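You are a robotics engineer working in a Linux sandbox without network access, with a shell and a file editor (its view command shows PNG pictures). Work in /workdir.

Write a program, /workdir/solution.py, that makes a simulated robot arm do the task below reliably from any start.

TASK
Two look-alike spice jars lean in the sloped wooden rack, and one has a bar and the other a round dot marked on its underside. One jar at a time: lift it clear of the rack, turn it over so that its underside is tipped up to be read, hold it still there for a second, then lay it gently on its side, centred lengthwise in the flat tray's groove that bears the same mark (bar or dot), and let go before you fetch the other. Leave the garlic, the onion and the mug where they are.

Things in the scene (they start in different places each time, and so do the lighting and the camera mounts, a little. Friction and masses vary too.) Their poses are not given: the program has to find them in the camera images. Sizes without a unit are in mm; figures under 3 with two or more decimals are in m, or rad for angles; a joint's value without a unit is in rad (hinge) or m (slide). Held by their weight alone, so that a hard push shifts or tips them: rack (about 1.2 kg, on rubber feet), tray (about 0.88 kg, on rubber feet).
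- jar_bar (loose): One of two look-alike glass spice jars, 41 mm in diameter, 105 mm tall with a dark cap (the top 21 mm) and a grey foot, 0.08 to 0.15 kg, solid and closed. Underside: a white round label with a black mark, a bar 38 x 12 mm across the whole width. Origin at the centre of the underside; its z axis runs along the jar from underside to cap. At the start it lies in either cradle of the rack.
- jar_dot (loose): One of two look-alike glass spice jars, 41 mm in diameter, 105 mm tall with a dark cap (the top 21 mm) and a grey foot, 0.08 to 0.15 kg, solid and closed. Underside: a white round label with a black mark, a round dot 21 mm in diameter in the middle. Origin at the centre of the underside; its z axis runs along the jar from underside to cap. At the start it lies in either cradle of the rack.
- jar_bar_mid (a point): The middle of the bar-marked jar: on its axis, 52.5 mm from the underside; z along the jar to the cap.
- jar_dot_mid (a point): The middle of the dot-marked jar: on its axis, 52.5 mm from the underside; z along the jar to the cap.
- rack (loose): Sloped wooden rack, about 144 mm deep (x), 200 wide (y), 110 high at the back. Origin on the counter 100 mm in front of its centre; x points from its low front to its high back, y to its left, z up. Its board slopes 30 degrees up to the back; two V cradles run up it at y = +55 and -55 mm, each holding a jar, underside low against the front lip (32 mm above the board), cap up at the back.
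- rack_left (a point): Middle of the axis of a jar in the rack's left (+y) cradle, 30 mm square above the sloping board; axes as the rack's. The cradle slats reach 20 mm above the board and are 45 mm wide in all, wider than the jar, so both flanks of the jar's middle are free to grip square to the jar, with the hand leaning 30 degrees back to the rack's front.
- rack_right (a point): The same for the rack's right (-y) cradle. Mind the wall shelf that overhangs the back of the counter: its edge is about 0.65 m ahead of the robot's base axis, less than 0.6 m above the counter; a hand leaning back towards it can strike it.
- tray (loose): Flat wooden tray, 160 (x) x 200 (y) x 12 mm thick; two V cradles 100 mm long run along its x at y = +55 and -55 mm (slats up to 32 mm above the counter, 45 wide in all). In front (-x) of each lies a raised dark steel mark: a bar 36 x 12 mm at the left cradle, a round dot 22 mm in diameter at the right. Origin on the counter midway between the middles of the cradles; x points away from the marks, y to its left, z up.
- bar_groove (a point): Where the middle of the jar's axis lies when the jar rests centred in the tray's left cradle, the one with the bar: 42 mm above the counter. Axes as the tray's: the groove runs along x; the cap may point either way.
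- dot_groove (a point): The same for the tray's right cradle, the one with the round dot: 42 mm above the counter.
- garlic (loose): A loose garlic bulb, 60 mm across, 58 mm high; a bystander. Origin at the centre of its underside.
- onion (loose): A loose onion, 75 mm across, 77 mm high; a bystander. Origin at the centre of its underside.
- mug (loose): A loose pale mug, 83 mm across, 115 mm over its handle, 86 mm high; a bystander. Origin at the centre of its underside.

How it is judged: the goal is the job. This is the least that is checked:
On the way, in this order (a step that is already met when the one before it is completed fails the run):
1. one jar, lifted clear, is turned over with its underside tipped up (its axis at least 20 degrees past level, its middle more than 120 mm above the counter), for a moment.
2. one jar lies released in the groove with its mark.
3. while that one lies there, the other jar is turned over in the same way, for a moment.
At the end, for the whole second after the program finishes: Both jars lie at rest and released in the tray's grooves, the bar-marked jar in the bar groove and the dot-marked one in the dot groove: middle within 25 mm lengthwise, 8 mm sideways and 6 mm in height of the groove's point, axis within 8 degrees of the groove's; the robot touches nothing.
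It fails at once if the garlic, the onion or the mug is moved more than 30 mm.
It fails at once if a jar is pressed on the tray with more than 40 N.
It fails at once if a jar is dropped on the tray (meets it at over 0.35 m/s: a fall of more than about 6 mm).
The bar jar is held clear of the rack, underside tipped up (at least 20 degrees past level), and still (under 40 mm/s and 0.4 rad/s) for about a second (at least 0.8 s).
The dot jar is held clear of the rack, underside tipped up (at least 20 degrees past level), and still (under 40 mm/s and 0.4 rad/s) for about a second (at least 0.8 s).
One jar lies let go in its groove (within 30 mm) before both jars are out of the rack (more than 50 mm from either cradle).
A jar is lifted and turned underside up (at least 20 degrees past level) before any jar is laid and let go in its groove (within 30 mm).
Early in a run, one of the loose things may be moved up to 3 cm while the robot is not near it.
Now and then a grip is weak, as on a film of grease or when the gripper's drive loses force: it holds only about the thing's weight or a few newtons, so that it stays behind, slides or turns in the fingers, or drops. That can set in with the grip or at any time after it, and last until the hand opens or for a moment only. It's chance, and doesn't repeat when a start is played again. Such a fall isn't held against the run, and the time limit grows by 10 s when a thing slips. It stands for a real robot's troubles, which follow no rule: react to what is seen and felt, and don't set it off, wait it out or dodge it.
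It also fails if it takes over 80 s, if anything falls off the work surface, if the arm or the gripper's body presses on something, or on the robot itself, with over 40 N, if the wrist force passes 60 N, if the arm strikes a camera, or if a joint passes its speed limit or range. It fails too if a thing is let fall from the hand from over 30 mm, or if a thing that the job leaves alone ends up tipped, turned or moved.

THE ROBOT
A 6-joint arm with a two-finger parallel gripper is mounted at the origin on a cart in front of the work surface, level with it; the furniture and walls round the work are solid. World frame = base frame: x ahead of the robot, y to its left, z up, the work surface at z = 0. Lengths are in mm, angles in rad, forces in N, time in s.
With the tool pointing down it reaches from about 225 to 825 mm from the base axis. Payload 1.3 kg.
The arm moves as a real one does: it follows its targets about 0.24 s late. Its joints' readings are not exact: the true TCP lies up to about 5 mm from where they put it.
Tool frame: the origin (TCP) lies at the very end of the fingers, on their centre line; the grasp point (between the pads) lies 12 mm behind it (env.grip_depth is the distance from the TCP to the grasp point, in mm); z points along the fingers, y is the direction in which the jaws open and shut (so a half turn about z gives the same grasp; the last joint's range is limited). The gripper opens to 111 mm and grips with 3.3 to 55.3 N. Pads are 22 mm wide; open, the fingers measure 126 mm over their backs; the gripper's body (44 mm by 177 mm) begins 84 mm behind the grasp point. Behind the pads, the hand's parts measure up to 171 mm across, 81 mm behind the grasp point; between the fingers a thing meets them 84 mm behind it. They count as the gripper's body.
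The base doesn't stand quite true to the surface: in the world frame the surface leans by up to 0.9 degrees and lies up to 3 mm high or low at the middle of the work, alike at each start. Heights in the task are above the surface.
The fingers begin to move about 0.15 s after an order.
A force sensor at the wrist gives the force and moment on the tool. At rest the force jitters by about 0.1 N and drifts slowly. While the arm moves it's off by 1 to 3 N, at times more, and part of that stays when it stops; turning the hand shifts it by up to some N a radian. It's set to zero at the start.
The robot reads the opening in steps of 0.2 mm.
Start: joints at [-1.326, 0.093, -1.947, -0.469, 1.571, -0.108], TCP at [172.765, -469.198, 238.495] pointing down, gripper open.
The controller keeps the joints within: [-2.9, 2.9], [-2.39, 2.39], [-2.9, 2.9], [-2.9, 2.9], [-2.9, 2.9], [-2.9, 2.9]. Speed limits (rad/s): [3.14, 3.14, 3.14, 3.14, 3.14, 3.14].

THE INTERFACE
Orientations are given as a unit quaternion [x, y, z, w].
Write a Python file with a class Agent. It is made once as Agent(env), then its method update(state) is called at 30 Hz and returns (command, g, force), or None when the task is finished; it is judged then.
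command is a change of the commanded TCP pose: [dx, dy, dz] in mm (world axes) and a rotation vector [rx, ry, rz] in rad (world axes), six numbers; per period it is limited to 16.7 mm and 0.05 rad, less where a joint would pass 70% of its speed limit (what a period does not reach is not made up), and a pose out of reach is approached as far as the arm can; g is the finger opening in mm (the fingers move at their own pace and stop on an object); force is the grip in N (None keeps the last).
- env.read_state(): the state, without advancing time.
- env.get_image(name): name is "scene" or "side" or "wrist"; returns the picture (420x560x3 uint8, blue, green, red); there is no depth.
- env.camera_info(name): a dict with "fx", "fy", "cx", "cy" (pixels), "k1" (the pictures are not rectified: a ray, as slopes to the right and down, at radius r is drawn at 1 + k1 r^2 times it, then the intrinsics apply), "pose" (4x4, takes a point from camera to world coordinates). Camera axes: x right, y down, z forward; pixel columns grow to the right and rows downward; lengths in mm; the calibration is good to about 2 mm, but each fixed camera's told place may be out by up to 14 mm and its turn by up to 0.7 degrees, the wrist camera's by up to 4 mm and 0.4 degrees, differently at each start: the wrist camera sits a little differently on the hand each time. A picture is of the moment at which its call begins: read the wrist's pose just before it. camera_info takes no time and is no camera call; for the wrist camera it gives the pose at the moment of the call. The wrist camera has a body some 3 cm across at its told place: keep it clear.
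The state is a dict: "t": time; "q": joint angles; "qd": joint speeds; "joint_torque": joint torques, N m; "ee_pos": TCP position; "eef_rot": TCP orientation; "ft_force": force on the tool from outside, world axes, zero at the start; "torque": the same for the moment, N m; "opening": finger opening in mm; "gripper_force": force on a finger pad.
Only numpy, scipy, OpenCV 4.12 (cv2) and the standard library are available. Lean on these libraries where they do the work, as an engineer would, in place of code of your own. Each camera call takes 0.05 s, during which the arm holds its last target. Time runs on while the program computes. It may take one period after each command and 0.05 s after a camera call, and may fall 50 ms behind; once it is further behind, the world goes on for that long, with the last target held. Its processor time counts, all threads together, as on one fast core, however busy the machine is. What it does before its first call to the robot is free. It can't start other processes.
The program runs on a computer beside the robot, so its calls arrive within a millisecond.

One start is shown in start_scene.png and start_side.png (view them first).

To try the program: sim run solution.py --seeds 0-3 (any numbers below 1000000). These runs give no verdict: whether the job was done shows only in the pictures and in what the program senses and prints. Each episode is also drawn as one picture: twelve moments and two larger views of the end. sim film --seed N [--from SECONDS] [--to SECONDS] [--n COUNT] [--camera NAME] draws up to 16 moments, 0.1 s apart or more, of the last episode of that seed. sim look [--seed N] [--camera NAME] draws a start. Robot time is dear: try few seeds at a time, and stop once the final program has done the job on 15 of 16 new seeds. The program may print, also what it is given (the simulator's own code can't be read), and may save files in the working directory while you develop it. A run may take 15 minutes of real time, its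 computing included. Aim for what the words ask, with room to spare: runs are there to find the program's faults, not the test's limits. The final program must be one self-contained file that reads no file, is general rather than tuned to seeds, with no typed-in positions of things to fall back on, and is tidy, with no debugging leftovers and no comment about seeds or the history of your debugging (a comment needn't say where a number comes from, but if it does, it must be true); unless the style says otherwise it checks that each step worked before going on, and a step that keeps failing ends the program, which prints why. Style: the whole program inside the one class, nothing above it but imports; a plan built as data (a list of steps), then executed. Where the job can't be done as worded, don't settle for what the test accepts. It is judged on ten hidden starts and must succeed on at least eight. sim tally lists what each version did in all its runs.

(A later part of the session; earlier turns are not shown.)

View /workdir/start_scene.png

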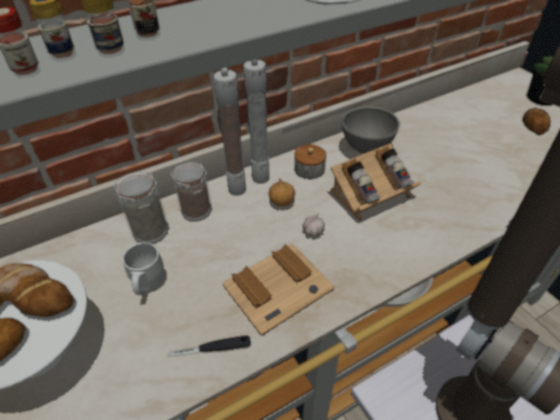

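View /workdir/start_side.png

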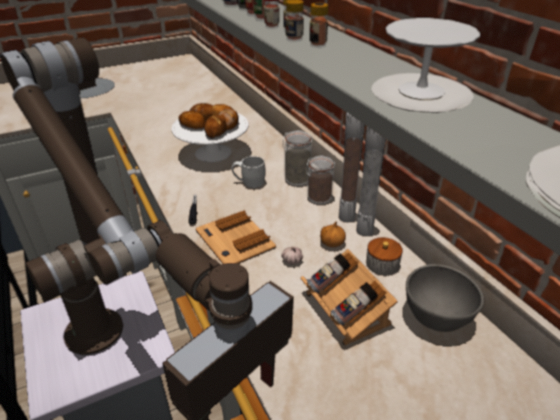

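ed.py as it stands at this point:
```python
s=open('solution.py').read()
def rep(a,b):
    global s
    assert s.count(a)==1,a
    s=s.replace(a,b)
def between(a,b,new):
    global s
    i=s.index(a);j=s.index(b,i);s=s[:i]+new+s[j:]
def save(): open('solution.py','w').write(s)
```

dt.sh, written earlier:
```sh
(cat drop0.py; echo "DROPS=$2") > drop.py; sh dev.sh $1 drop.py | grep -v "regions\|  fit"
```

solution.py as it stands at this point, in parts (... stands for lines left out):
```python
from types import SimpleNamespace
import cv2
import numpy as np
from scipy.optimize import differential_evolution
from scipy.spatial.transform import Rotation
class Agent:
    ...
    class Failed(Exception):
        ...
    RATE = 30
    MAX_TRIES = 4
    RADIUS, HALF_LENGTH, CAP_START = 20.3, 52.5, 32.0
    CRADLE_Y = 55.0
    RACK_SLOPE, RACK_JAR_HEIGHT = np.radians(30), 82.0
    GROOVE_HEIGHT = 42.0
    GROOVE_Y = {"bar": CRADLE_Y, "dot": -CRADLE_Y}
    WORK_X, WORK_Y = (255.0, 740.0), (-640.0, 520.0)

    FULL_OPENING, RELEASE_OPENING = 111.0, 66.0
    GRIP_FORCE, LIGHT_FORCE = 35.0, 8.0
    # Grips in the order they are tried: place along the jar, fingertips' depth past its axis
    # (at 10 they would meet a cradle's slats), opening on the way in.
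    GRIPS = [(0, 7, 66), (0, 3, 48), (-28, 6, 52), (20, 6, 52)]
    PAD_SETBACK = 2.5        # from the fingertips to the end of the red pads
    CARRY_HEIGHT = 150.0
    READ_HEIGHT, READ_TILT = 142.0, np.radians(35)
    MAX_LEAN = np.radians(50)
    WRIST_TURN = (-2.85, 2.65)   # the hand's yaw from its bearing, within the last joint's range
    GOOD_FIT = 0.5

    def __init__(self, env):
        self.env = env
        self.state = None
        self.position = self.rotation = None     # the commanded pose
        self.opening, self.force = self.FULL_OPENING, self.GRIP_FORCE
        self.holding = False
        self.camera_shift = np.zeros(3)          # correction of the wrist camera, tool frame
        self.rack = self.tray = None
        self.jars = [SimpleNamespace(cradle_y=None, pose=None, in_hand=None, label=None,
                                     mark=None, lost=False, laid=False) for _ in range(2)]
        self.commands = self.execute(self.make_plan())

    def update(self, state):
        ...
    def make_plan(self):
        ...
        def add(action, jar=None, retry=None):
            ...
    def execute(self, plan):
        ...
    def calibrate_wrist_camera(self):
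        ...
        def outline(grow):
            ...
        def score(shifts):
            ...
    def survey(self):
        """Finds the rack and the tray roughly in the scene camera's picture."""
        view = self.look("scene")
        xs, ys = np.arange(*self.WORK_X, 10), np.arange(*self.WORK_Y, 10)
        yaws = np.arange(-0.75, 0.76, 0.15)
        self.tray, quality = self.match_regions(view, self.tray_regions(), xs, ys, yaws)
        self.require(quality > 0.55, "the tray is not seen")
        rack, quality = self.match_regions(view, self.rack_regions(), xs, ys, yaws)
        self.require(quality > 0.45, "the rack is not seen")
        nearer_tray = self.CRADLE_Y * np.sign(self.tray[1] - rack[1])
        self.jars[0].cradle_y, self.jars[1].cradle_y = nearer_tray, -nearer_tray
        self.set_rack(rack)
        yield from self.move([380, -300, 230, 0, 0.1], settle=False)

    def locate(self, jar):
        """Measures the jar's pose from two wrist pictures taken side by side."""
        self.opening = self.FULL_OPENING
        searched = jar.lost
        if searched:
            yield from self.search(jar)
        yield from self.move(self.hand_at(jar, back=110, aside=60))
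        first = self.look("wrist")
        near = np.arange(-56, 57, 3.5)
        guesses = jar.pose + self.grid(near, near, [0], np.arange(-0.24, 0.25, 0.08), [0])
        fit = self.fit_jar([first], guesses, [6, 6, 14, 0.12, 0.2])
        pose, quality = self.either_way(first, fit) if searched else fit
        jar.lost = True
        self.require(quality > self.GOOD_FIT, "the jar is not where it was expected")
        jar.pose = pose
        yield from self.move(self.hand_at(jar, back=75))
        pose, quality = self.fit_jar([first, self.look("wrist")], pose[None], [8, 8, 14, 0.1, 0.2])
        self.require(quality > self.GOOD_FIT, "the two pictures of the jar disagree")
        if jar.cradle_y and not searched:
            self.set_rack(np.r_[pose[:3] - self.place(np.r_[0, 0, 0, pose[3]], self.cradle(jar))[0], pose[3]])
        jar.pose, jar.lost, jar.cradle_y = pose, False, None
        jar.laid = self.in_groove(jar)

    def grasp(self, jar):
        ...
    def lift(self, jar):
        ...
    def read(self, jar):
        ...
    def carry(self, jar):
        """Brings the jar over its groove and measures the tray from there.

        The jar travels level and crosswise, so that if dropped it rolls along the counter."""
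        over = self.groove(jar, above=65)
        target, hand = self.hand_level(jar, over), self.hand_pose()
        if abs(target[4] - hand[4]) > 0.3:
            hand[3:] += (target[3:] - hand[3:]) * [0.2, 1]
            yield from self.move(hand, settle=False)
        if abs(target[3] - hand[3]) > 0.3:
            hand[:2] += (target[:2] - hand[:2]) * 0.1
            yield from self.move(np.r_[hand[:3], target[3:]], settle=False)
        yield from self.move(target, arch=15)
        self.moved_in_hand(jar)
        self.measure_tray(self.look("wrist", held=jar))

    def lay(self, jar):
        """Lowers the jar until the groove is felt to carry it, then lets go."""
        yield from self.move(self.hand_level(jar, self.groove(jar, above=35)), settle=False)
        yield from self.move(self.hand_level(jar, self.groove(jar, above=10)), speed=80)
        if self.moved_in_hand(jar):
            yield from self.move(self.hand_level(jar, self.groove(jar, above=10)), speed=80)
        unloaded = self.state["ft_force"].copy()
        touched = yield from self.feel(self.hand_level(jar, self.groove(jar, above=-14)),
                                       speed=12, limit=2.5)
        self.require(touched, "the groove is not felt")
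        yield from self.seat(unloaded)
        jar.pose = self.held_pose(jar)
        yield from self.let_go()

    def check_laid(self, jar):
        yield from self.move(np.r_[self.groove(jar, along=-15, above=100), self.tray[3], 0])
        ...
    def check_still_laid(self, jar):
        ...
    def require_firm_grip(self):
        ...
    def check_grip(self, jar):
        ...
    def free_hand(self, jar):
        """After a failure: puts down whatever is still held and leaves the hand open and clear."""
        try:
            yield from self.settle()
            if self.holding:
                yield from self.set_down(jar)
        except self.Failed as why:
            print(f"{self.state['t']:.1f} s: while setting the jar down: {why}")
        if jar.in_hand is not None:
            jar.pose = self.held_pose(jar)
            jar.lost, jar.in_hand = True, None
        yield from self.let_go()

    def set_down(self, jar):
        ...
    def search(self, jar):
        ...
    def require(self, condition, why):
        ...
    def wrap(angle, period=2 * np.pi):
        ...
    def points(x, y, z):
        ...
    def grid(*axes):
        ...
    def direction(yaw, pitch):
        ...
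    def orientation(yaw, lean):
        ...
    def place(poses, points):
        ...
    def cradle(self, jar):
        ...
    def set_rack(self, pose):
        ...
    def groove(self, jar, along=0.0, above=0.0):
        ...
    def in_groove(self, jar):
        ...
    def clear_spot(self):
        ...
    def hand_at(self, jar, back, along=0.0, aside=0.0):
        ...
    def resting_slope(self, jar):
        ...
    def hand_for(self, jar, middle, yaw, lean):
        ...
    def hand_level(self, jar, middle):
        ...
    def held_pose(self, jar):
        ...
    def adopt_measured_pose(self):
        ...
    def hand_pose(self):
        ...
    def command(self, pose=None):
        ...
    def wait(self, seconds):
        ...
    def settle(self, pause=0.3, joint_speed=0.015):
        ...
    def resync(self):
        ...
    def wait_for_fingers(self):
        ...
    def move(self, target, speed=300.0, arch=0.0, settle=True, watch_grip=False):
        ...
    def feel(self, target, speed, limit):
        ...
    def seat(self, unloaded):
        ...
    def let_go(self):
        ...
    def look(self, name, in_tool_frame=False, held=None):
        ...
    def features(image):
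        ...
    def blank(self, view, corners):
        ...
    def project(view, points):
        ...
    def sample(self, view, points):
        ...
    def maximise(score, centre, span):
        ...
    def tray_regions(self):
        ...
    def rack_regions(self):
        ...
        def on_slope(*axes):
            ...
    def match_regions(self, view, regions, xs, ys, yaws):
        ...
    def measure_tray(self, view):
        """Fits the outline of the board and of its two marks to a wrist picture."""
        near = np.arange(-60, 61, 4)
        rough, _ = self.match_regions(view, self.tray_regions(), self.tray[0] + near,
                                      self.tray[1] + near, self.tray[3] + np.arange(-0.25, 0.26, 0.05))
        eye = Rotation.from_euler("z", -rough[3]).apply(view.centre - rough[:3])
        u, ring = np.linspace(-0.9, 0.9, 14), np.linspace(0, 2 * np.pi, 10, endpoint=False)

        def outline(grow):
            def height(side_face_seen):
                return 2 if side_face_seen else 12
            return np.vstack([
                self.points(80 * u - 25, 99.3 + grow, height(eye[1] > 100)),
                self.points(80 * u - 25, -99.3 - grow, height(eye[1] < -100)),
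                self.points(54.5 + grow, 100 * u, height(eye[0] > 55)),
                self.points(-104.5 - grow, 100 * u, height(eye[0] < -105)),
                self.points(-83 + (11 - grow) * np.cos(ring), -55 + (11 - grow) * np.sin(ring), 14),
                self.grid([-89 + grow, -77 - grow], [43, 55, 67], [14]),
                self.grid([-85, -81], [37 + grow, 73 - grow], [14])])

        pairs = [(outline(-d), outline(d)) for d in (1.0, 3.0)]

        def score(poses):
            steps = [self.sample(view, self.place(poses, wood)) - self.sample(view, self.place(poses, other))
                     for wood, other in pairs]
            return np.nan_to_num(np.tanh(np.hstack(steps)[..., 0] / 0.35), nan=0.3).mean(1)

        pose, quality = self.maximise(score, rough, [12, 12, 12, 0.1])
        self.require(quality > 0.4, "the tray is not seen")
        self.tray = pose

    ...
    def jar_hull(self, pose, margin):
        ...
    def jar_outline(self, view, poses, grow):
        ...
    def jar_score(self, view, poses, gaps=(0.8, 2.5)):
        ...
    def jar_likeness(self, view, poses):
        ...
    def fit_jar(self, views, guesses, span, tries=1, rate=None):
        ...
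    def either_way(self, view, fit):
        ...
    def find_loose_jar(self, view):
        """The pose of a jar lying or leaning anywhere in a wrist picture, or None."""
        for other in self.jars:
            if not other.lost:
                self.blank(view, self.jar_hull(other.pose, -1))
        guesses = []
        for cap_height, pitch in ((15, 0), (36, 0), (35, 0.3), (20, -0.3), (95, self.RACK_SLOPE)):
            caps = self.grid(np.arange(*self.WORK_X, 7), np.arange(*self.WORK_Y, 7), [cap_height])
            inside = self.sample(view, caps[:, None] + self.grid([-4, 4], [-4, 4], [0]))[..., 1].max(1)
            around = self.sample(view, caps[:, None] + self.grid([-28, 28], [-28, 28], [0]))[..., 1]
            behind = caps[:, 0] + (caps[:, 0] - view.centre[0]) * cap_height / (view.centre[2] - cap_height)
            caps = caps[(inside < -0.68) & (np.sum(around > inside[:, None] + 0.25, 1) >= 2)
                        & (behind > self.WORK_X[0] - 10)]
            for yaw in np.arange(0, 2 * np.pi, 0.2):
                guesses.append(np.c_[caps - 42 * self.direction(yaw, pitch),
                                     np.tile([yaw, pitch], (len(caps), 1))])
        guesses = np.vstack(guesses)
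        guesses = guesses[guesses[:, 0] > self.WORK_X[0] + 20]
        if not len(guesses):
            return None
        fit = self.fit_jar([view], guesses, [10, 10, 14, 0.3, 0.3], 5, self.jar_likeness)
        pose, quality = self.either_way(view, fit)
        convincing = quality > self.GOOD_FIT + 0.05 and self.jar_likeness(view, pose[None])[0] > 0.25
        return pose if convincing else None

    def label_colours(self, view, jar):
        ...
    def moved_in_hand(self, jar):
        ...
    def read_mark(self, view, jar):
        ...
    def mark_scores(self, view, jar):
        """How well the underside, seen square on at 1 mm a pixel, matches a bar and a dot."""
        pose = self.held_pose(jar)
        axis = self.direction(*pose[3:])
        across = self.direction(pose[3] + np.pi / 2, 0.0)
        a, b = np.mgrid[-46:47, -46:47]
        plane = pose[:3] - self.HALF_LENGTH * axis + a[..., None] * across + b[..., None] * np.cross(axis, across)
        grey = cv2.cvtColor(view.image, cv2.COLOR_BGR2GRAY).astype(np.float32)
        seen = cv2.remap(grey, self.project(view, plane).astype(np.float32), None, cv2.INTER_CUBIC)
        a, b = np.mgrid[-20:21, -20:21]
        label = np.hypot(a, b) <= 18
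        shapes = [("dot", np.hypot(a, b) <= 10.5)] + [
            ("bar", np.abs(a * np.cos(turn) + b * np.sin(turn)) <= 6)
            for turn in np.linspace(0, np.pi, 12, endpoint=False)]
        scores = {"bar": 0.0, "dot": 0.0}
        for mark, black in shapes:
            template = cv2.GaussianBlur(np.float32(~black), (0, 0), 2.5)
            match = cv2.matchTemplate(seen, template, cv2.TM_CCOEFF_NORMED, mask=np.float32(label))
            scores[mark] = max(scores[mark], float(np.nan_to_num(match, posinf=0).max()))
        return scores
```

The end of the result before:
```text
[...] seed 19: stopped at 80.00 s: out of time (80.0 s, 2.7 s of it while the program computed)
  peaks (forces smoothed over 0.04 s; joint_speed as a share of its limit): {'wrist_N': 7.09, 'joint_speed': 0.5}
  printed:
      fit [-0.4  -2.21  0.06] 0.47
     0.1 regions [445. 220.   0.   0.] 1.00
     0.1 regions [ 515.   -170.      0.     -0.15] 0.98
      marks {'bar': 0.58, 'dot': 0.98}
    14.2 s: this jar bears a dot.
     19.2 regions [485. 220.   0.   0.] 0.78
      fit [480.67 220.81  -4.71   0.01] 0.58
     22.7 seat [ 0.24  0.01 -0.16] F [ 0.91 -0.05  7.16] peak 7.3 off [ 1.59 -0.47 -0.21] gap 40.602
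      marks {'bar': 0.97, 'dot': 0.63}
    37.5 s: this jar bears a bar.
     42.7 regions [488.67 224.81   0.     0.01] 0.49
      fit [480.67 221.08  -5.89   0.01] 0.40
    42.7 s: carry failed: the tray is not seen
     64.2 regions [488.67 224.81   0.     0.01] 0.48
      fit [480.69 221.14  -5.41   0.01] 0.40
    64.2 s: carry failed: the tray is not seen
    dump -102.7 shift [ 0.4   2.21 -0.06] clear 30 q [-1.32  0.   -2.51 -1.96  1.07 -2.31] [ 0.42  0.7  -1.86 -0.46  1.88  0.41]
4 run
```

```bash
cd /workdir; python3 - <<'E'
from ed import *
between('''        def score(poses):
            steps = [self.sample(view, self.place(poses, wood))''','''        self.tray = pose''','''        def contrast(poses):
            steps = [self.sample(view, self.place(poses, wood)) - self.sample(view, self.place(poses, other))
                     for wood, other in pairs]
            return np.tanh(np.hstack(steps)[..., 0] / 0.35)

        fits = [self.maximise(lambda poses: np.nan_to_num(contrast(poses), nan=0.3).mean(1), guess,
                              [16, 16, 12, 0.16]) for guess in (rough, self.tray)]
        pose, _ = max(fits, key=lambda fit: fit[1])
        self.require(np.nanmean(contrast(pose[None])) > 0.35, "the tray is not seen")
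''')
rep('''        """Fits the outline of the board and of its two marks to a wrist picture."""
''','''        """Fits the outline of the board and of its two marks to a wrist picture."""
        for jar in self.jars:
            if jar.laid:
                self.blank(view, self.jar_hull(jar.pose, 2))
''')
rep("self.groove(jar, above=65)","self.groove(jar, along=-10, above=80)")
rep('''        plane = pose[:3] - self.HALF_LENGTH * axis + a[..., None] * across + b[..., None] * np.cross(axis, across)
''','''        underside = pose[:3] - self.HALF_LENGTH * axis
        plane = underside + a[..., None] * across + b[..., None] * np.cross(axis, across)
''')
save()
E
cat > t8.py <<'E'
import pickle,cv2,numpy as np,glob,sys
from types import SimpleNamespace as N
from scipy.spatial.transform import Rotation as R
from solution import Agent
np.set_printoptions(precision=2,suppress=True,linewidth=170)
rng=np.random.default_rng(0)
for k,T,ts in [('-106.5',[461,163.8,-5.3,.145],(19.2,42.3)),('-93.4',[449.2,-213,-8,.045],(18.4,41.8)),('-98.1',[465.4,225.6,-5,.025],(19,42.4)),('-102.7',[480.7,221,-5,.01],(19.2,42.7))]:
    V,L,F=pickle.load(open('d/r%s.pkl'%k,'rb'))
    for n,t in enumerate(ts):
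        v=[v for v in V if abs(v.t-t)<.1 and not v.k][0];st=min(L,key=lambda l:abs(l[0]['t']-v.t))[0]
        A=Agent.__new__(Agent);H=R.from_quat(st['eef_rot']);w=lambda p:H.apply(p)+st['ee_pos']
        v.features=A.features(v.image);fi=A.grid([-13,13],[18,32],[-95,2])
        for b in (A.grid([-23,23],[-90,90],[-125,-103]),fi,fi*[1,-1,1],A.jar_hull(np.array([0,0,-7.,0,0]),3)):A.blank(v,w(b))
        A.jars=[N(laid=True,pose=[r[0] for u,r in F if 23<u.t<27][0])] if n else []
        q=[];A.require=lambda c,w:q.append(c)
        E=[]
        for i in range(12):
            A.tray=np.array(T)*[1,1,0,1]+rng.uniform(-1,1,4)*[52,52,0,.2];A.measure_tray(v);E.append(A.tray-T)
        print(k,t,np.abs(E).max(0),all(q))
E
python3 t8.py
```

```text
-106.5 19.2 [0.35 1.07 1.14 0.01] True
-106.5 42.3 [1.08 0.96 0.96 0.01] True
-93.4 18.4 [0.29 0.35 0.35 0.  ] True
-93.4 41.8 [0.77 0.29 2.74 0.01] True
-98.1 19 [0.25 0.28 0.11 0.  ] True
-98.1 42.4 [0.29 0.14 0.9  0.  ] True
-102.7 19.2 [0.03 0.24 0.36 0.  ] True
-102.7 42.7 [0.35 0.5  0.86 0.01] True
```

```bash
cd /workdir; python3 - <<'E'
from ed import *
rep('''        jar.pose = self.held_pose(jar)
        yield from self.let_go()

    def check_laid(self, jar):
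''','''        jar.pose, jar.in_hand = self.held_pose(jar), None
        yield from self.let_go()

    def check_laid(self, jar):
        """Looks from above whether the jar lies centred and straight in its groove."""
''')
rep('''        yield from self.move([380, -300, 230, 0, 0.1], settle=False)
''','''        yield from self.move(self.VIA_POSE, settle=False)
''')
rep('''    CARRY_HEIGHT = 150.0
''','''    VIA_POSE = (380, -300, 230, 0, 0.1)   # takes the hand round the base, from its start to the counter
    CARRY_HEIGHT = 150.0
''')
rep('''        self.jars = [SimpleNamespace''','''        # cradle_y: its place in the rack until first measured; in_hand: its pose in the tool frame;
        # label: how it looks in the fingers; lost: it has to be searched for.
        self.jars = [SimpleNamespace''')
rep('''            self.set_rack(np.r_[pose[:3] - self.place(np.r_[0, 0, 0, pose[3]], self.cradle(jar))[0], pose[3]])
''','''            from_rack = Rotation.from_euler("z", pose[3]).apply(self.cradle(jar)[0])
            self.set_rack(np.r_[pose[:3] - from_rack, pose[3]])
''')
rep('''            caps = self.grid(np.arange(*self.WORK_X, 7)''','''            # A cap is a dark patch with lighter corners round it and the counter behind it.
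            caps = self.grid(np.arange(*self.WORK_X, 7)''')
save()
E
sed -n 318,562p solution.py
```

```text
            yield from self.move(target)
            target[2] = 0
        self.force = self.LIGHT_FORCE
        yield from self.feel(target, speed=40, limit=4)

    def search(self, jar):
        """Looks for a dropped jar from above, nearest its last known place first."""
        stations = self.grid([370, 520], [-480, -260, -40, 180, 380])
        stations = stations[np.argsort(np.linalg.norm(stations - jar.pose[:2], axis=1))]
        for x, y in [(np.clip(jar.pose[0] - 60, 370, 520), jar.pose[1]), *stations[:7]]:
            yield from self.move([x, y, 230, 0, 0.2])
            pose = self.find_loose_jar(self.look("wrist"))
            if pose is not None:
                jar.pose = pose
                return
        raise self.Failed("the jar is nowhere to be seen")

    # ------------------------------------------------------------------ geometry

    def require(self, condition, why):
        if not condition:
            raise self.Failed(why)

    @staticmethod
    def wrap(angle, period=2 * np.pi):
        return (angle + period / 2) % period - period / 2

    @staticmethod
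    def points(x, y, z):
        return np.stack(np.broadcast_arrays(x, y, z), -1).reshape(-1, 3).astype(float)

    @staticmethod
    def grid(*axes):
        return np.stack(np.meshgrid(*axes, indexing="ij"), -1).reshape(-1, len(axes)).astype(float)

    @staticmethod
    def direction(yaw, pitch):
        return np.stack([np.cos(yaw) * np.cos(pitch), np.sin(yaw) * np.cos(pitch), np.sin(pitch)], -1)

    @staticmethod
    def orientation(yaw, lean):
        return Rotation.from_euler("ZYX", [yaw, -lean, np.pi])

    @staticmethod
    def place(poses, points):
        """Takes points of the rack or tray to the world, for one pose or an array of them."""
        x, y, z, yaw = (poses[..., i, None] for i in range(4))
        c, s = np.cos(yaw), np.sin(yaw)
        return np.stack([x + c * points[:, 0] - s * points[:, 1],
                         y + s * points[:, 0] + c * points[:, 1], z + points[:, 2]], -1)

    def cradle(self, jar):
        return self.points(0, jar.cradle_y, self.RACK_JAR_HEIGHT)

    def set_rack(self, pose):
        """Takes a new pose for the rack and for the jars not yet measured in it."""
        self.rack = pose
        for jar in self.jars:
            if jar.cradle_y:
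                jar.pose = np.r_[self.place(pose, self.cradle(jar))[0], pose[3], self.RACK_SLOPE]

    def groove(self, jar, along=0.0, above=0.0):
        point = self.points(along, self.GROOVE_Y[jar.mark], self.GROOVE_HEIGHT + above)
        return self.place(self.tray, point)[0]

    def in_groove(self, jar):
        if not jar.mark:
            return False
        offset = Rotation.from_euler("z", -self.tray[3]).apply(jar.pose[:3] - self.groove(jar))
        skew = np.hypot(self.wrap(jar.pose[3] - self.tray[3], np.pi), jar.pose[4])
        return bool(np.all(np.abs(offset) < [10, 6, 9]) and skew < 0.12)

    def clear_spot(self):
        """A place on the open counter to the right of both the rack and the tray."""
        return np.array([self.rack[0] - 95, min(self.rack[1], self.tray[1]) - 195])

    def hand_at(self, jar, back, along=0.0, aside=0.0):
        """The hand square to a resting jar, its fingertips `back` short of the jar's axis."""
        middle, yaw, pitch = jar.pose[:3], jar.pose[3], jar.pose[4]
        bearing = np.arctan2(middle[1], middle[0])
        # The camera goes on the cap's side, unless the underside has already been read.
        if jar.mark and np.cos(yaw - self.hand_pose()[3]) < 0:
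            yaw, pitch = yaw + np.pi, -pitch
        yaw = bearing + np.clip(self.wrap(yaw - bearing), *self.WRIST_TURN)
        lean = np.clip(pitch, -0.5, self.MAX_LEAN - 0.1)
        offset = self.orientation(yaw, lean).apply([along, -aside, -back])
        return np.r_[middle + offset, yaw, lean]

    def resting_slope(self, jar):
        """A resting jar's pitch, measured from the direction in which the hand is heading."""
        return jar.pose[4] if np.cos(jar.pose[3] - self.hand_pose()[3]) > 0 else np.pi - jar.pose[4]

    def hand_for(self, jar, middle, yaw, lean):
        """The hand pose that brings the held jar's middle to a point."""
        return np.r_[middle - self.orientation(yaw, lean).apply(jar.in_hand[:3]), yaw, lean]

    def hand_level(self, jar, middle):
        lean = self.wrap(jar.in_hand[4], np.pi)
        self.require(abs(lean) < 0.45, "the jar has turned in the fingers")
        return self.hand_for(jar, middle, self.tray[3] + jar.in_hand[3], lean)

    def held_pose(self, jar):
        hand = Rotation.from_quat(self.state["eef_rot"])
        axis = hand.apply(self.direction(*jar.in_hand[3:]))
        return np.r_[self.state["ee_pos"] + hand.apply(jar.in_hand[:3]),
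                     np.arctan2(axis[1], axis[0]), np.arcsin(axis[2])]

    # ------------------------------------------------------------------ motion

    def adopt_measured_pose(self):
        self.position = np.array(self.state["ee_pos"])
        self.rotation = Rotation.from_quat(self.state["eef_rot"])

    def hand_pose(self):
        yaw, pitch, _ = self.rotation.as_euler("ZYX")
        bearing = np.arctan2(self.position[1], self.position[0])
        return np.r_[self.position, bearing + self.wrap(yaw - bearing + 0.1) - 0.1, -pitch]

    def command(self, pose=None):
        """One period's command towards a hand pose; notices a jar slipping out of the fingers."""
        if self.holding and self.state["opening"] < 2 * self.RADIUS - 5:
            self.holding = False
            self.opening = self.RELEASE_OPENING
            raise self.Failed("the jar slipped out of the fingers")
        change = np.zeros(6)
        if pose is not None:
            rotation = self.orientation(*pose[3:])
            change = np.r_[pose[:3] - self.position, (rotation * self.rotation.inv()).as_rotvec()]
            self.position, self.rotation = np.array(pose[:3]), rotation
        return change, self.opening, self.force

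    def wait(self, seconds):
        for _ in range(round(seconds * self.RATE)):
            yield self.command()

    def settle(self, pause=0.3, joint_speed=0.015):
        yield from self.wait(pause)
        for _ in range(self.RATE):
            if np.abs(self.state["qd"]).max() < joint_speed:
                break
            yield self.command()

    def resync(self):
        """Commands are relative, so the tracked pose is checked against the arm at rest."""
        yield from self.settle(0.1, 0.004)
        self.adopt_measured_pose()

    def wait_for_fingers(self):
        yield from self.wait(0.3)
        for _ in range(20):
            before = self.state["opening"]
            yield from self.wait(0.1)
            if abs(self.state["opening"] - before) < 0.3:
                break

    def move(self, target, speed=300.0, arch=0.0, settle=True, watch_grip=False):
        """A smooth move of the hand, straight or rising by `arch` in the middle."""
        start = self.hand_pose()
        way = np.asarray(target, float) - start
        seconds = max(np.linalg.norm(way[:3]) / speed, np.linalg.norm(way[3:]) / 1.2)
        pace = np.convolve(np.ones(int(seconds * self.RATE) + 1), np.hanning(14)[1:-1])
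        for share in np.cumsum(pace) / pace.sum():
            pose = start + way * share
            pose[2] += arch * np.sin(np.pi * share)
            if watch_grip:
                self.require_firm_grip()
            yield self.command(pose)
        if settle:
            yield from self.settle()
            turned = Rotation.from_quat(self.state["eef_rot"]) * self.rotation.inv()
            if np.linalg.norm(self.state["ee_pos"] - self.position) > 5 or turned.magnitude() > 0.04:
                yield from self.resync()

    def feel(self, target, speed, limit):
        """Moves steadily until the target is reached or something pushes back; says if it did."""
        start, unloaded = self.hand_pose(), self.state["ft_force"].copy()
        way = target - start
        distance = max(np.linalg.norm(way[:3]), 1e-6)
        heading, count = way[:3] / distance, int(distance / speed * self.RATE) + 1
        for i in range(1, count + 12):
            if (unloaded - self.state["ft_force"]) @ heading > limit:
                pose = self.hand_pose()
                pose[:3] += heading * ((self.state["ee_pos"] - pose[:3]) @ heading)
                yield self.command(pose)
                return True
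            yield self.command(start + way * min(i / count, 1))
        return False

    def seat(self, unloaded):
        """Eases the grip and presses lightly, yielding sideways, so that the jar lies on both slats."""
        self.force = self.LIGHT_FORCE
        sideways = self.direction(self.tray[3] + np.pi / 2, 0.0)
        for _ in range(self.RATE // 2):
            push = self.state["ft_force"] - unloaded
            pose = self.hand_pose()
            pose[:3] += sideways * np.clip(0.03 * (push @ sideways), -0.15, 0.15)
            pose[2] += np.clip(0.03 * (push[2] - 4), -0.15, 0.3)
            yield self.command(pose)

    def let_go(self):
        """Opens the fingers and backs off to the carrying height."""
        self.holding = False
        self.opening = max(self.opening, self.RELEASE_OPENING)
        yield from self.wait_for_fingers()
        hand = self.hand_pose()
        if hand[2] < self.CARRY_HEIGHT - 20:
            hand[:3] -= self.rotation.apply([0, 0, 45])
            yield from self.move(hand, speed=200, settle=False)
            hand[2] = max(hand[2], self.CARRY_HEIGHT - 10)
            yield from self.move(hand, settle=False)

    # ------------------------------------------------------------------ pictures

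    def look(self, name, in_tool_frame=False, held=None):
        """Takes a picture; in a wrist picture, whatever shows the gripper is marked as unknown."""
        state = self.env.read_state()
        view = SimpleNamespace(**self.env.camera_info(name))
        view.image = self.env.get_image(name)
        view.features = self.features(view.image)
        pose = np.asarray(view.pose)
        view.axes, view.centre = pose[:3, :3], pose[:3, 3]
        if name != "wrist":
            return view
        hand = Rotation.from_quat(state["eef_rot"]).as_matrix()
        view.axes = hand.T @ view.axes
        view.centre = hand.T @ (view.centre - state["ee_pos"]) + self.camera_shift
        self.blank(view, self.grid([-23, 23], [-90, 90], [-125, -103]))
        if in_tool_frame:
            return view
        finger = self.grid([-13, 13], state["opening"] / 2 + np.array([-2, 12]), [-95, 2])
        self.blank(view, finger)
        self.blank(view, finger * [1, -1, 1])
        if held:
            self.blank(view, self.jar_hull(held.in_hand, 3))
        view.axes, view.centre = hand @ view.axes, hand @ view.centre + state["ee_pos"]
        return view

    @staticmethod
    def features(image):
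        """Per pixel: log red/blue, log brightness, log red/green, and how busy the colours are.
        The colour ratios are the same in light and shade."""
        blue, green, red = cv2.split(cv2.GaussianBlur(image.astype(np.float32), (0, 0), 0.6) + 8)
        bright = cv2.max(cv2.max(blue, green), red)
        white = np.float32(np.percentile(bright[::4, ::4], 85))
        logs = np.log(cv2.merge([red / blue, bright / white, red / green]))
```

```bash
cd /workdir; python3 - <<'E'
from ed import *
between('''        touched = yield from self.feel''','''        yield from self.seat''','''        lowest = self.hand_level(jar, self.groove(jar, above=-14))
        touched = yield from self.feel(lowest, speed=12, limit=2.5)
        if self.held_pose(jar)[2] > self.groove(jar, above=4.5)[2]:
            # Too early to be trusted: only a firmer push shows that this is the groove.
            touched = yield from self.feel(lowest, speed=8, limit=4)
        self.require(touched, "the groove is not felt")
''')
save()
E
sim run solution.py --seeds 100-107
```

```text
seed 100: ran (50.34 s, 0.79 s of it while the program computed)
  peaks (forces smoothed over 0.04 s; joint_speed as a share of its limit): {'wrist_N': 5.38, 'joint_speed': 0.55}
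  printed:
    14.9 s: this jar bears a dot.
    37.7 s: this jar bears a bar.
    Both jars lie in their grooves.
seed 101: ran (50.11 s, 0.69 s of it while the program computed)
  peaks (forces smoothed over 0.04 s; joint_speed as a share of its limit): {'wrist_N': 3.62, 'joint_speed': 0.51}
  printed:
    13.8 s: this jar bears a dot.
    36.3 s: this jar bears a bar.
    Both jars lie in their grooves.
seed 102: ran (50.49 s, 0.78 s of it while the program computed)
  peaks (forces smoothed over 0.04 s; joint_speed as a share of its limit): {'wrist_N': 6.71, 'joint_speed': 0.55}
  printed:
    15.1 s: this jar bears a bar.
    38.3 s: this jar bears a dot.
    Both jars lie in their grooves.
seed 103: ran (50.88 s, 0.89 s of it while the program computed)
  peaks (forces smoothed over 0.04 s; joint_speed as a share of its limit): {'wrist_N': 6.32, 'joint_speed': 0.48}
  printed:
    13.6 s: this jar bears a bar.
    37.4 s: this jar bears a dot.
    Both jars lie in their grooves.
seed 104: ran (60.91 s, 1.76 s of it while the program computed)
  peaks (forces smoothed over 0.04 s; joint_speed as a share of its limit): {'wrist_N': 8.03, 'joint_speed': 0.59}
  printed:
    9.1 s: lift failed: the grip has gone weak
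    25.0 s: this jar bears a dot.
    48.2 s: this jar bears a bar.
    Both jars lie in their grooves.
seed 105: ran (50.67 s, 0.78 s of it while the program computed)
  peaks (forces smoothed over 0.04 s; joint_speed as a share of its limit): {'wrist_N': 5.78, 'joint_speed': 0.47}
  printed:
    15.2 s: this jar bears a bar.
    38.4 s: this jar bears a dot.
    Both jars lie in their grooves.
seed 106: ran (50.51 s, 0.82 s of it while the program computed)
  peaks (forces smoothed over 0.04 s; joint_speed as a share of its limit): {'wrist_N': 6.55, 'joint_speed': 0.49}
  printed:
    13.8 s: this jar bears a dot.
    36.7 s: this jar bears a bar.
    Both jars lie in their grooves.
seed 107: ran (50.96 s, 0.94 s of it while the program computed)
  peaks (forces smoothed over 0.04 s; joint_speed as a share of its limit): {'wrist_N': 5.72, 'joint_speed': 0.45}
  printed:
    15.1 s: this jar bears a dot.
    38.5 s: this jar bears a bar.
    Both jars lie in their grooves.
seed 100 drawn, picture: /workdir/pics/film_45_100.png
seed 101 drawn, picture: /workdir/pics/film_45_101.png
seed 102 drawn, picture: /workdir/pics/film_45_102.png
seed 103 drawn, picture: /workdir/pics/film_45_103.png
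seed 104 drawn, picture: /workdir/pics/film_45_104.png
seed 105 drawn, picture: /workdir/pics/film_45_105.png
seed 106 drawn, picture: /workdir/pics/film_45_106.png
seed 107 drawn, picture: /workdir/pics/film_45_107.png
8 run
```

```bash
cd /workdir; sim run solution.py --seeds 108-115; python3 -c "
import cv2,glob,numpy as np
F=[sorted(glob.glob('pics/film_*_%d.png'%s))[-1] for s in range(100,116)]
I=[]
for s,f in zip(range(100,116),F):
    a=cv2.imread(f);a=cv2.resize(a[675:],(800,300),interpolation=cv2.INTER_AREA);cv2.putText(a,str(s),(5,40),0,.9,(0,0,255),2);I.append(a)
for n in (0,1): cv2.imwrite('e%d.png'%n,np.vstack([np.hstack(I[i:i+2]) for i in range(8*n,8*n+8,2)]))"
```

View /workdir/e0.png

View /workdir/e1.png

```text
seed 108: ran (51.13 s, 0.94 s of it while the program computed)
  peaks (forces smoothed over 0.04 s; joint_speed as a share of its limit): {'wrist_N': 4.8, 'joint_speed': 0.49}
  printed:
    15.2 s: this jar bears a dot.
    38.6 s: this jar bears a bar.
    Both jars lie in their grooves.
seed 109: ran (51.4 s, 1.02 s of it while the program computed)
  peaks (forces smoothed over 0.04 s; joint_speed as a share of its limit): {'wrist_N': 5.93, 'joint_speed': 0.49}
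  printed:
    14.1 s: this jar bears a bar.
    37.8 s: this jar bears a dot.
    Both jars lie in their grooves.
seed 110: ran (50.39 s, 0.81 s of it while the program computed)
  peaks (forces smoothed over 0.04 s; joint_speed as a share of its limit): {'wrist_N': 4.6, 'joint_speed': 0.51}
  printed:
    14.0 s: this jar bears a bar.
    37.1 s: this jar bears a dot.
    Both jars lie in their grooves.
seed 111: ran (60.29 s, 1.64 s of it while the program computed)
  peaks (forces smoothed over 0.04 s; joint_speed as a share of its limit): {'wrist_N': 7.55, 'joint_speed': 0.6}
  printed:
    15.2 s: this jar bears a bar.
    31.8 s: lift failed: the grip has gone weak
    48.2 s: this jar bears a dot.
    Both jars lie in their grooves.
seed 112: ran (51.39 s, 0.84 s of it while the program computed)
  peaks (forces smoothed over 0.04 s; joint_speed as a share of its limit): {'wrist_N': 6.02, 'joint_speed': 0.57}
  printed:
    15.0 s: this jar bears a dot.
    38.4 s: this jar bears a bar.
    Both jars lie in their grooves.
seed 113: ran (50.15 s, 0.97 s of it while the program computed)
  peaks (forces smoothed over 0.04 s; joint_speed as a share of its limit): {'wrist_N': 5.51, 'joint_speed': 0.54}
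  printed:
    14.9 s: this jar bears a bar.
    37.9 s: this jar bears a dot.
    Both jars lie in their grooves.
seed 114: ran (50.03 s, 0.68 s of it while the program computed)
  peaks (forces smoothed over 0.04 s; joint_speed as a share of its limit): {'wrist_N': 4.44, 'joint_speed': 0.5}
  printed:
    13.7 s: this jar bears a dot.
    36.3 s: this jar bears a bar.
    Both jars lie in their grooves.
seed 115: ran (50.43 s, 0.81 s of it while the program computed)
  peaks (forces smoothed over 0.04 s; joint_speed as a share of its limit): {'wrist_N': 5.63, 'joint_speed': 0.5}
  printed:
    13.5 s: this jar bears a dot.
    36.4 s: this jar bears a bar.
    Both jars lie in their grooves.
seed 108 drawn, picture: /workdir/pics/film_53_108.png
seed 109 drawn, picture: /workdir/pics/film_53_109.png
seed 110 drawn, picture: /workdir/pics/film_53_110.png
seed 111 drawn, picture: /workdir/pics/film_53_111.png
seed 112 drawn, picture: /workdir/pics/film_53_112.png
seed 113 drawn, picture: /workdir/pics/film_53_113.png
seed 114 drawn, picture: /workdir/pics/film_53_114.png
seed 115 drawn, picture: /workdir/pics/film_53_115.png
8 run
```

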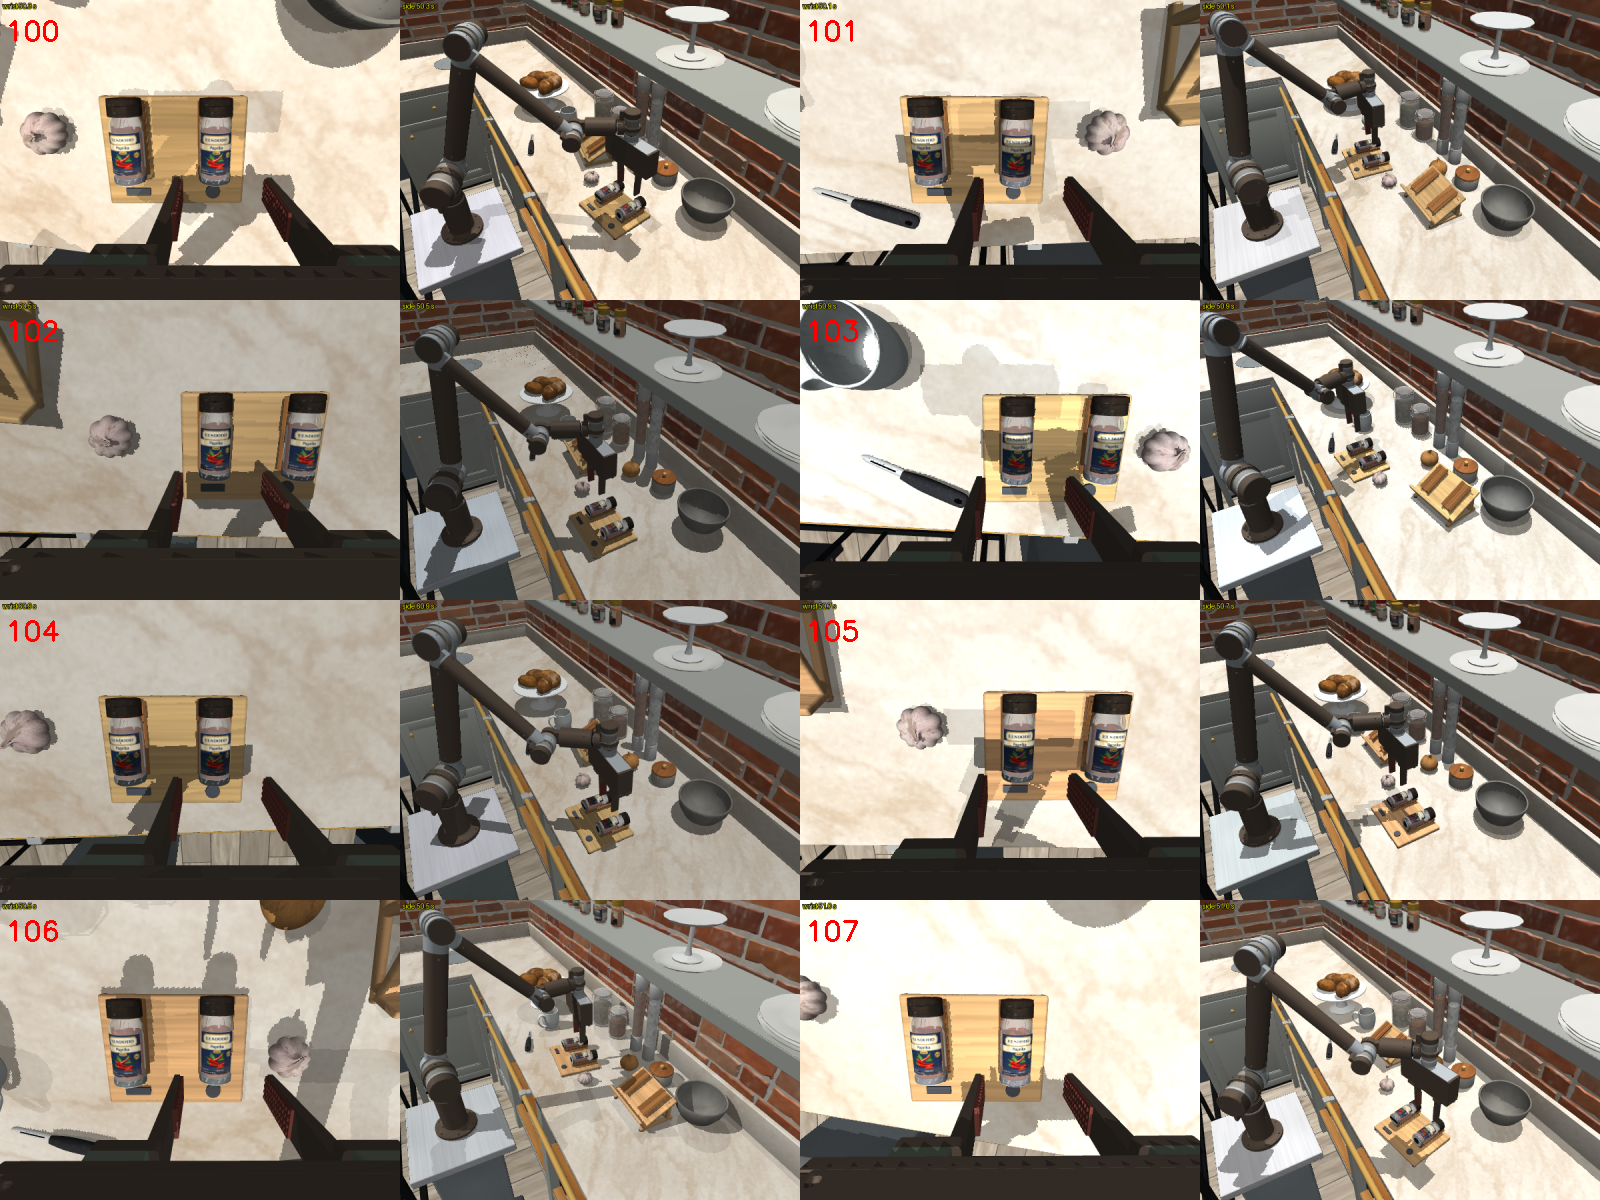

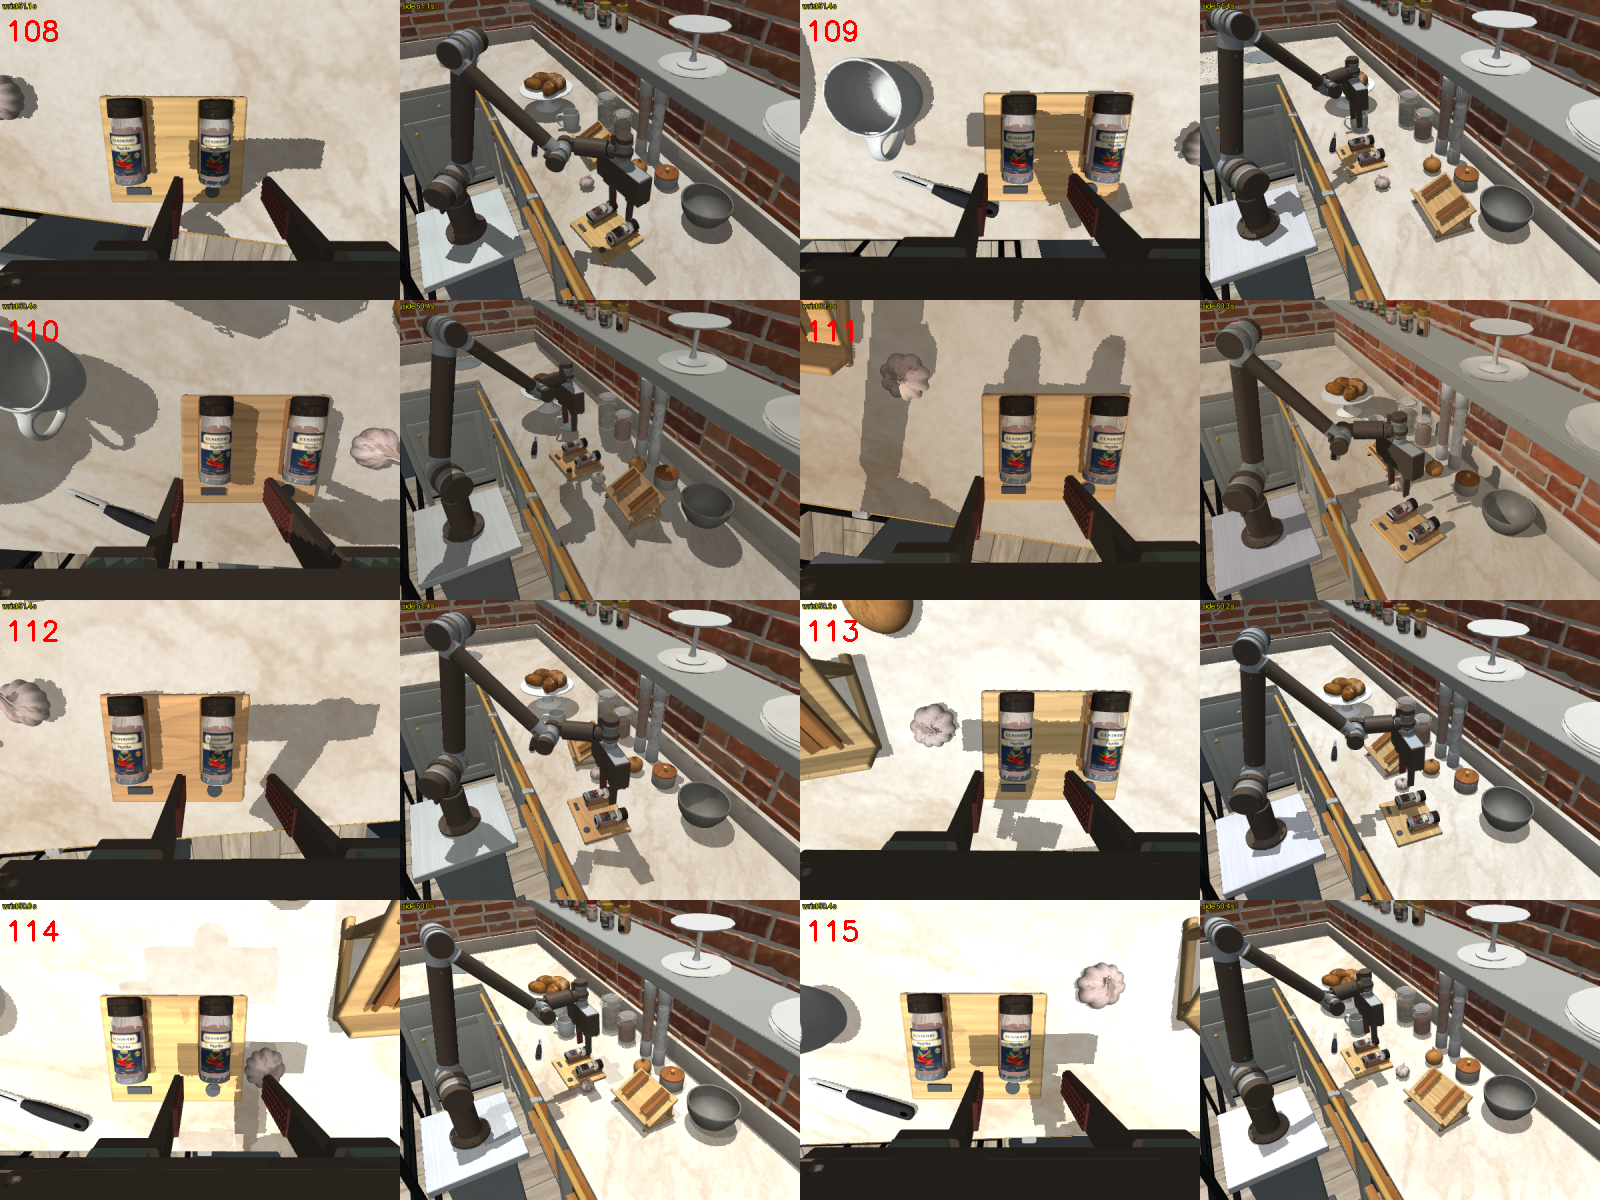

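```bash
cd /workdir; sim film --seed 114 --from 0 --to 49.5 --n 16 --camera side; sim tally | tail -15; python3 - <<'E'
import pickle,numpy as np
from scipy.spatial.transform import Rotation as R
for k in ['-106.5','-93.4','-98.1']:
    V,L,F=pickle.load(open('d/r%s.pkl'%k,'rb'))
    t=np.array([l[0]['t'] for l in L]);p=np.array([l[0]['ee_pos'] for l in L]);r=R.from_quat([l[0]['eef_rot'] for l in L])
    dt=np.maximum(np.diff(t),1e-3);v=np.linalg.norm(np.diff(p,axis=0),axis=1)/dt;w=(r[1:]*r[:-1].inv()).magnitude()/dt
    tilt=-np.degrees(np.arcsin(r.apply([1,0,0])[1:,2]));ok=(v<20)&(w<.2)&(tilt>30)
    e=np.flatnonzero(np.diff(ok.astype(int))).reshape(-1,2);print([(round(t[b]-t[a],2),round(tilt[b],1),round(p[b,2])) for a,b in e])
E
mkdir -p /tmp/dev; mv *.txt t?.py probe*.py fit.py u.py v.py ed.py mont.py show.py hooks.py dev.* drop*.py dt.sh d keep m.png m2.png e?.png /tmp/dev; rm -rf __pycache__; ls
```

View /workdir/pics/part_6_114.png

```text
picture: /workdir/pics/part_6_114.png
versions 1-6: 16 runs
version 7, dev.py: 3 runs, on seeds 3-5; peak wrist force 6 N, highest fall 0 mm, largest shift of a thing to be left alone 0 mm
version 8, dev.py: 6 runs, on seeds 6-11; peak wrist force 6 N, highest fall 0 mm, largest shift of a thing to be left alone 0 mm
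version 9, dev.py: 1 runs, on seeds 12; peak wrist force 6 N, highest fall 87 mm, largest shift of a thing to be left alone 0 mm
version 10, dev.py: 1 runs, on seeds 7; peak wrist force 6 N, highest fall 89 mm, largest shift of a thing to be left alone 0 mm
version 11, dev.py: 1 runs, on seeds 9; peak wrist force 5 N, highest fall 119 mm, largest shift of a thing to be left alone 0 mm
version 12, dev.py: 1 runs, on seeds 13; peak wrist force 8 N, highest fall 0 mm, largest shift of a thing to be left alone 0 mm
version 13, dev.py: 1 runs, on seeds 14; peak wrist force 3 N, highest fall 937 mm, largest shift of a thing to be left alone 0 mm
version 14, dev.py: 1 runs, on seeds 14; peak wrist force 3 N, highest fall 713 mm, largest shift of a thing to be left alone 0 mm
version 15, dev.py: 1 runs, on seeds 15; peak wrist force 22 N, highest fall 121 mm, largest shift of a thing to be left alone 0 mm
version 16, dev.py: 1 runs, on seeds 16; peak wrist force 2 N, highest fall 0 mm, largest shift of a thing to be left alone 0 mm
version 17, dev.py: 4 runs, on seeds 16-19; peak wrist force 8 N, highest fall 0 mm, largest shift of a thing to be left alone 0 mm
version 18, solution.py as it stands: 16 runs, on seeds 100-115; peak wrist force 8 N, highest fall 0 mm, largest shift of a thing to be left alone 0 mm
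[(np.float64(1.65), np.float64(34.9), 131), (np.float64(1.78), np.float64(34.9), 130)]
[(np.float64(0.03), np.float64(34.1), 136), (np.float64(1.62), np.float64(34.9), 132), (np.float64(0.03), np.float64(34.0), 136), (np.float64(1.55), np.float64(34.9), 132)]
[(np.float64(1.65), np.float64(34.9), 131), (np.float64(1.85), np.float64(34.9), 130)]
pics
solution.py
start_scene.png
start_side.png
```

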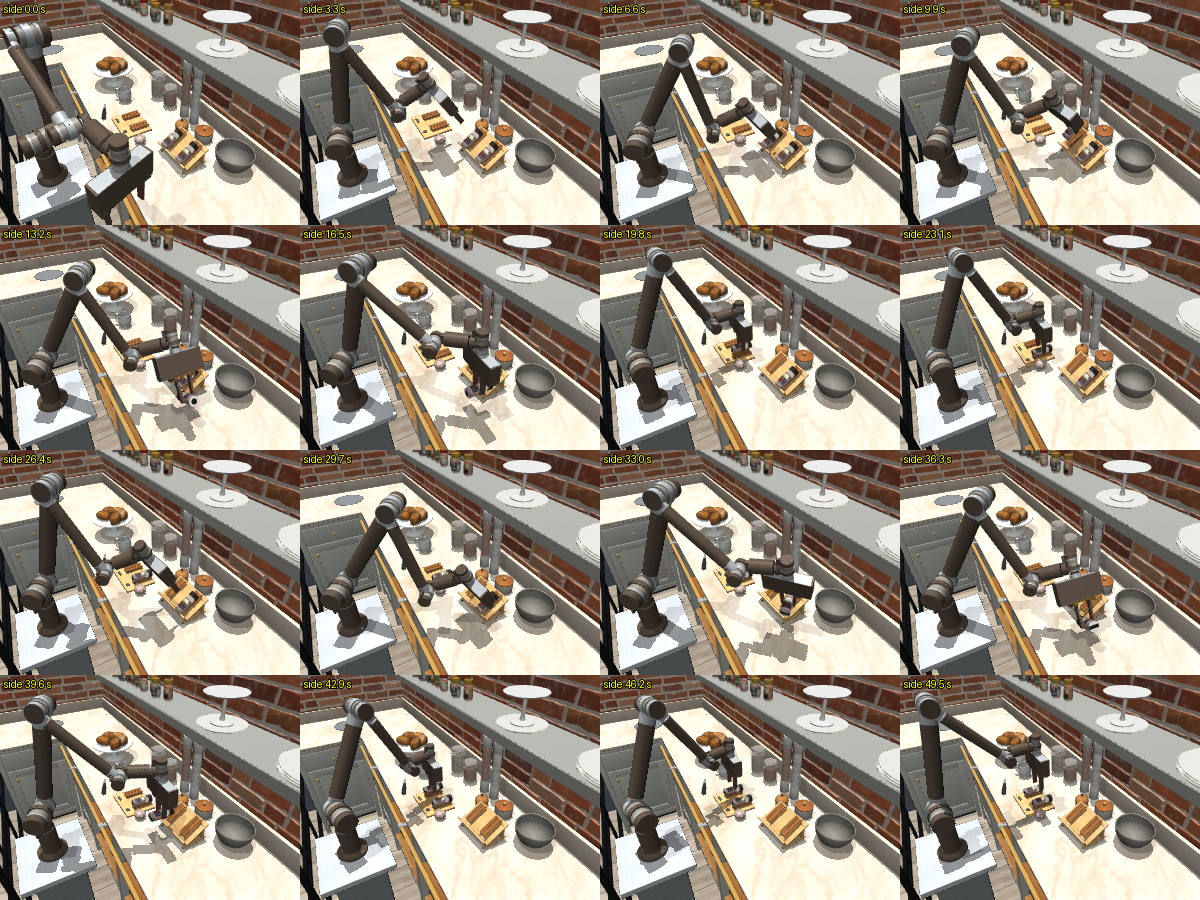

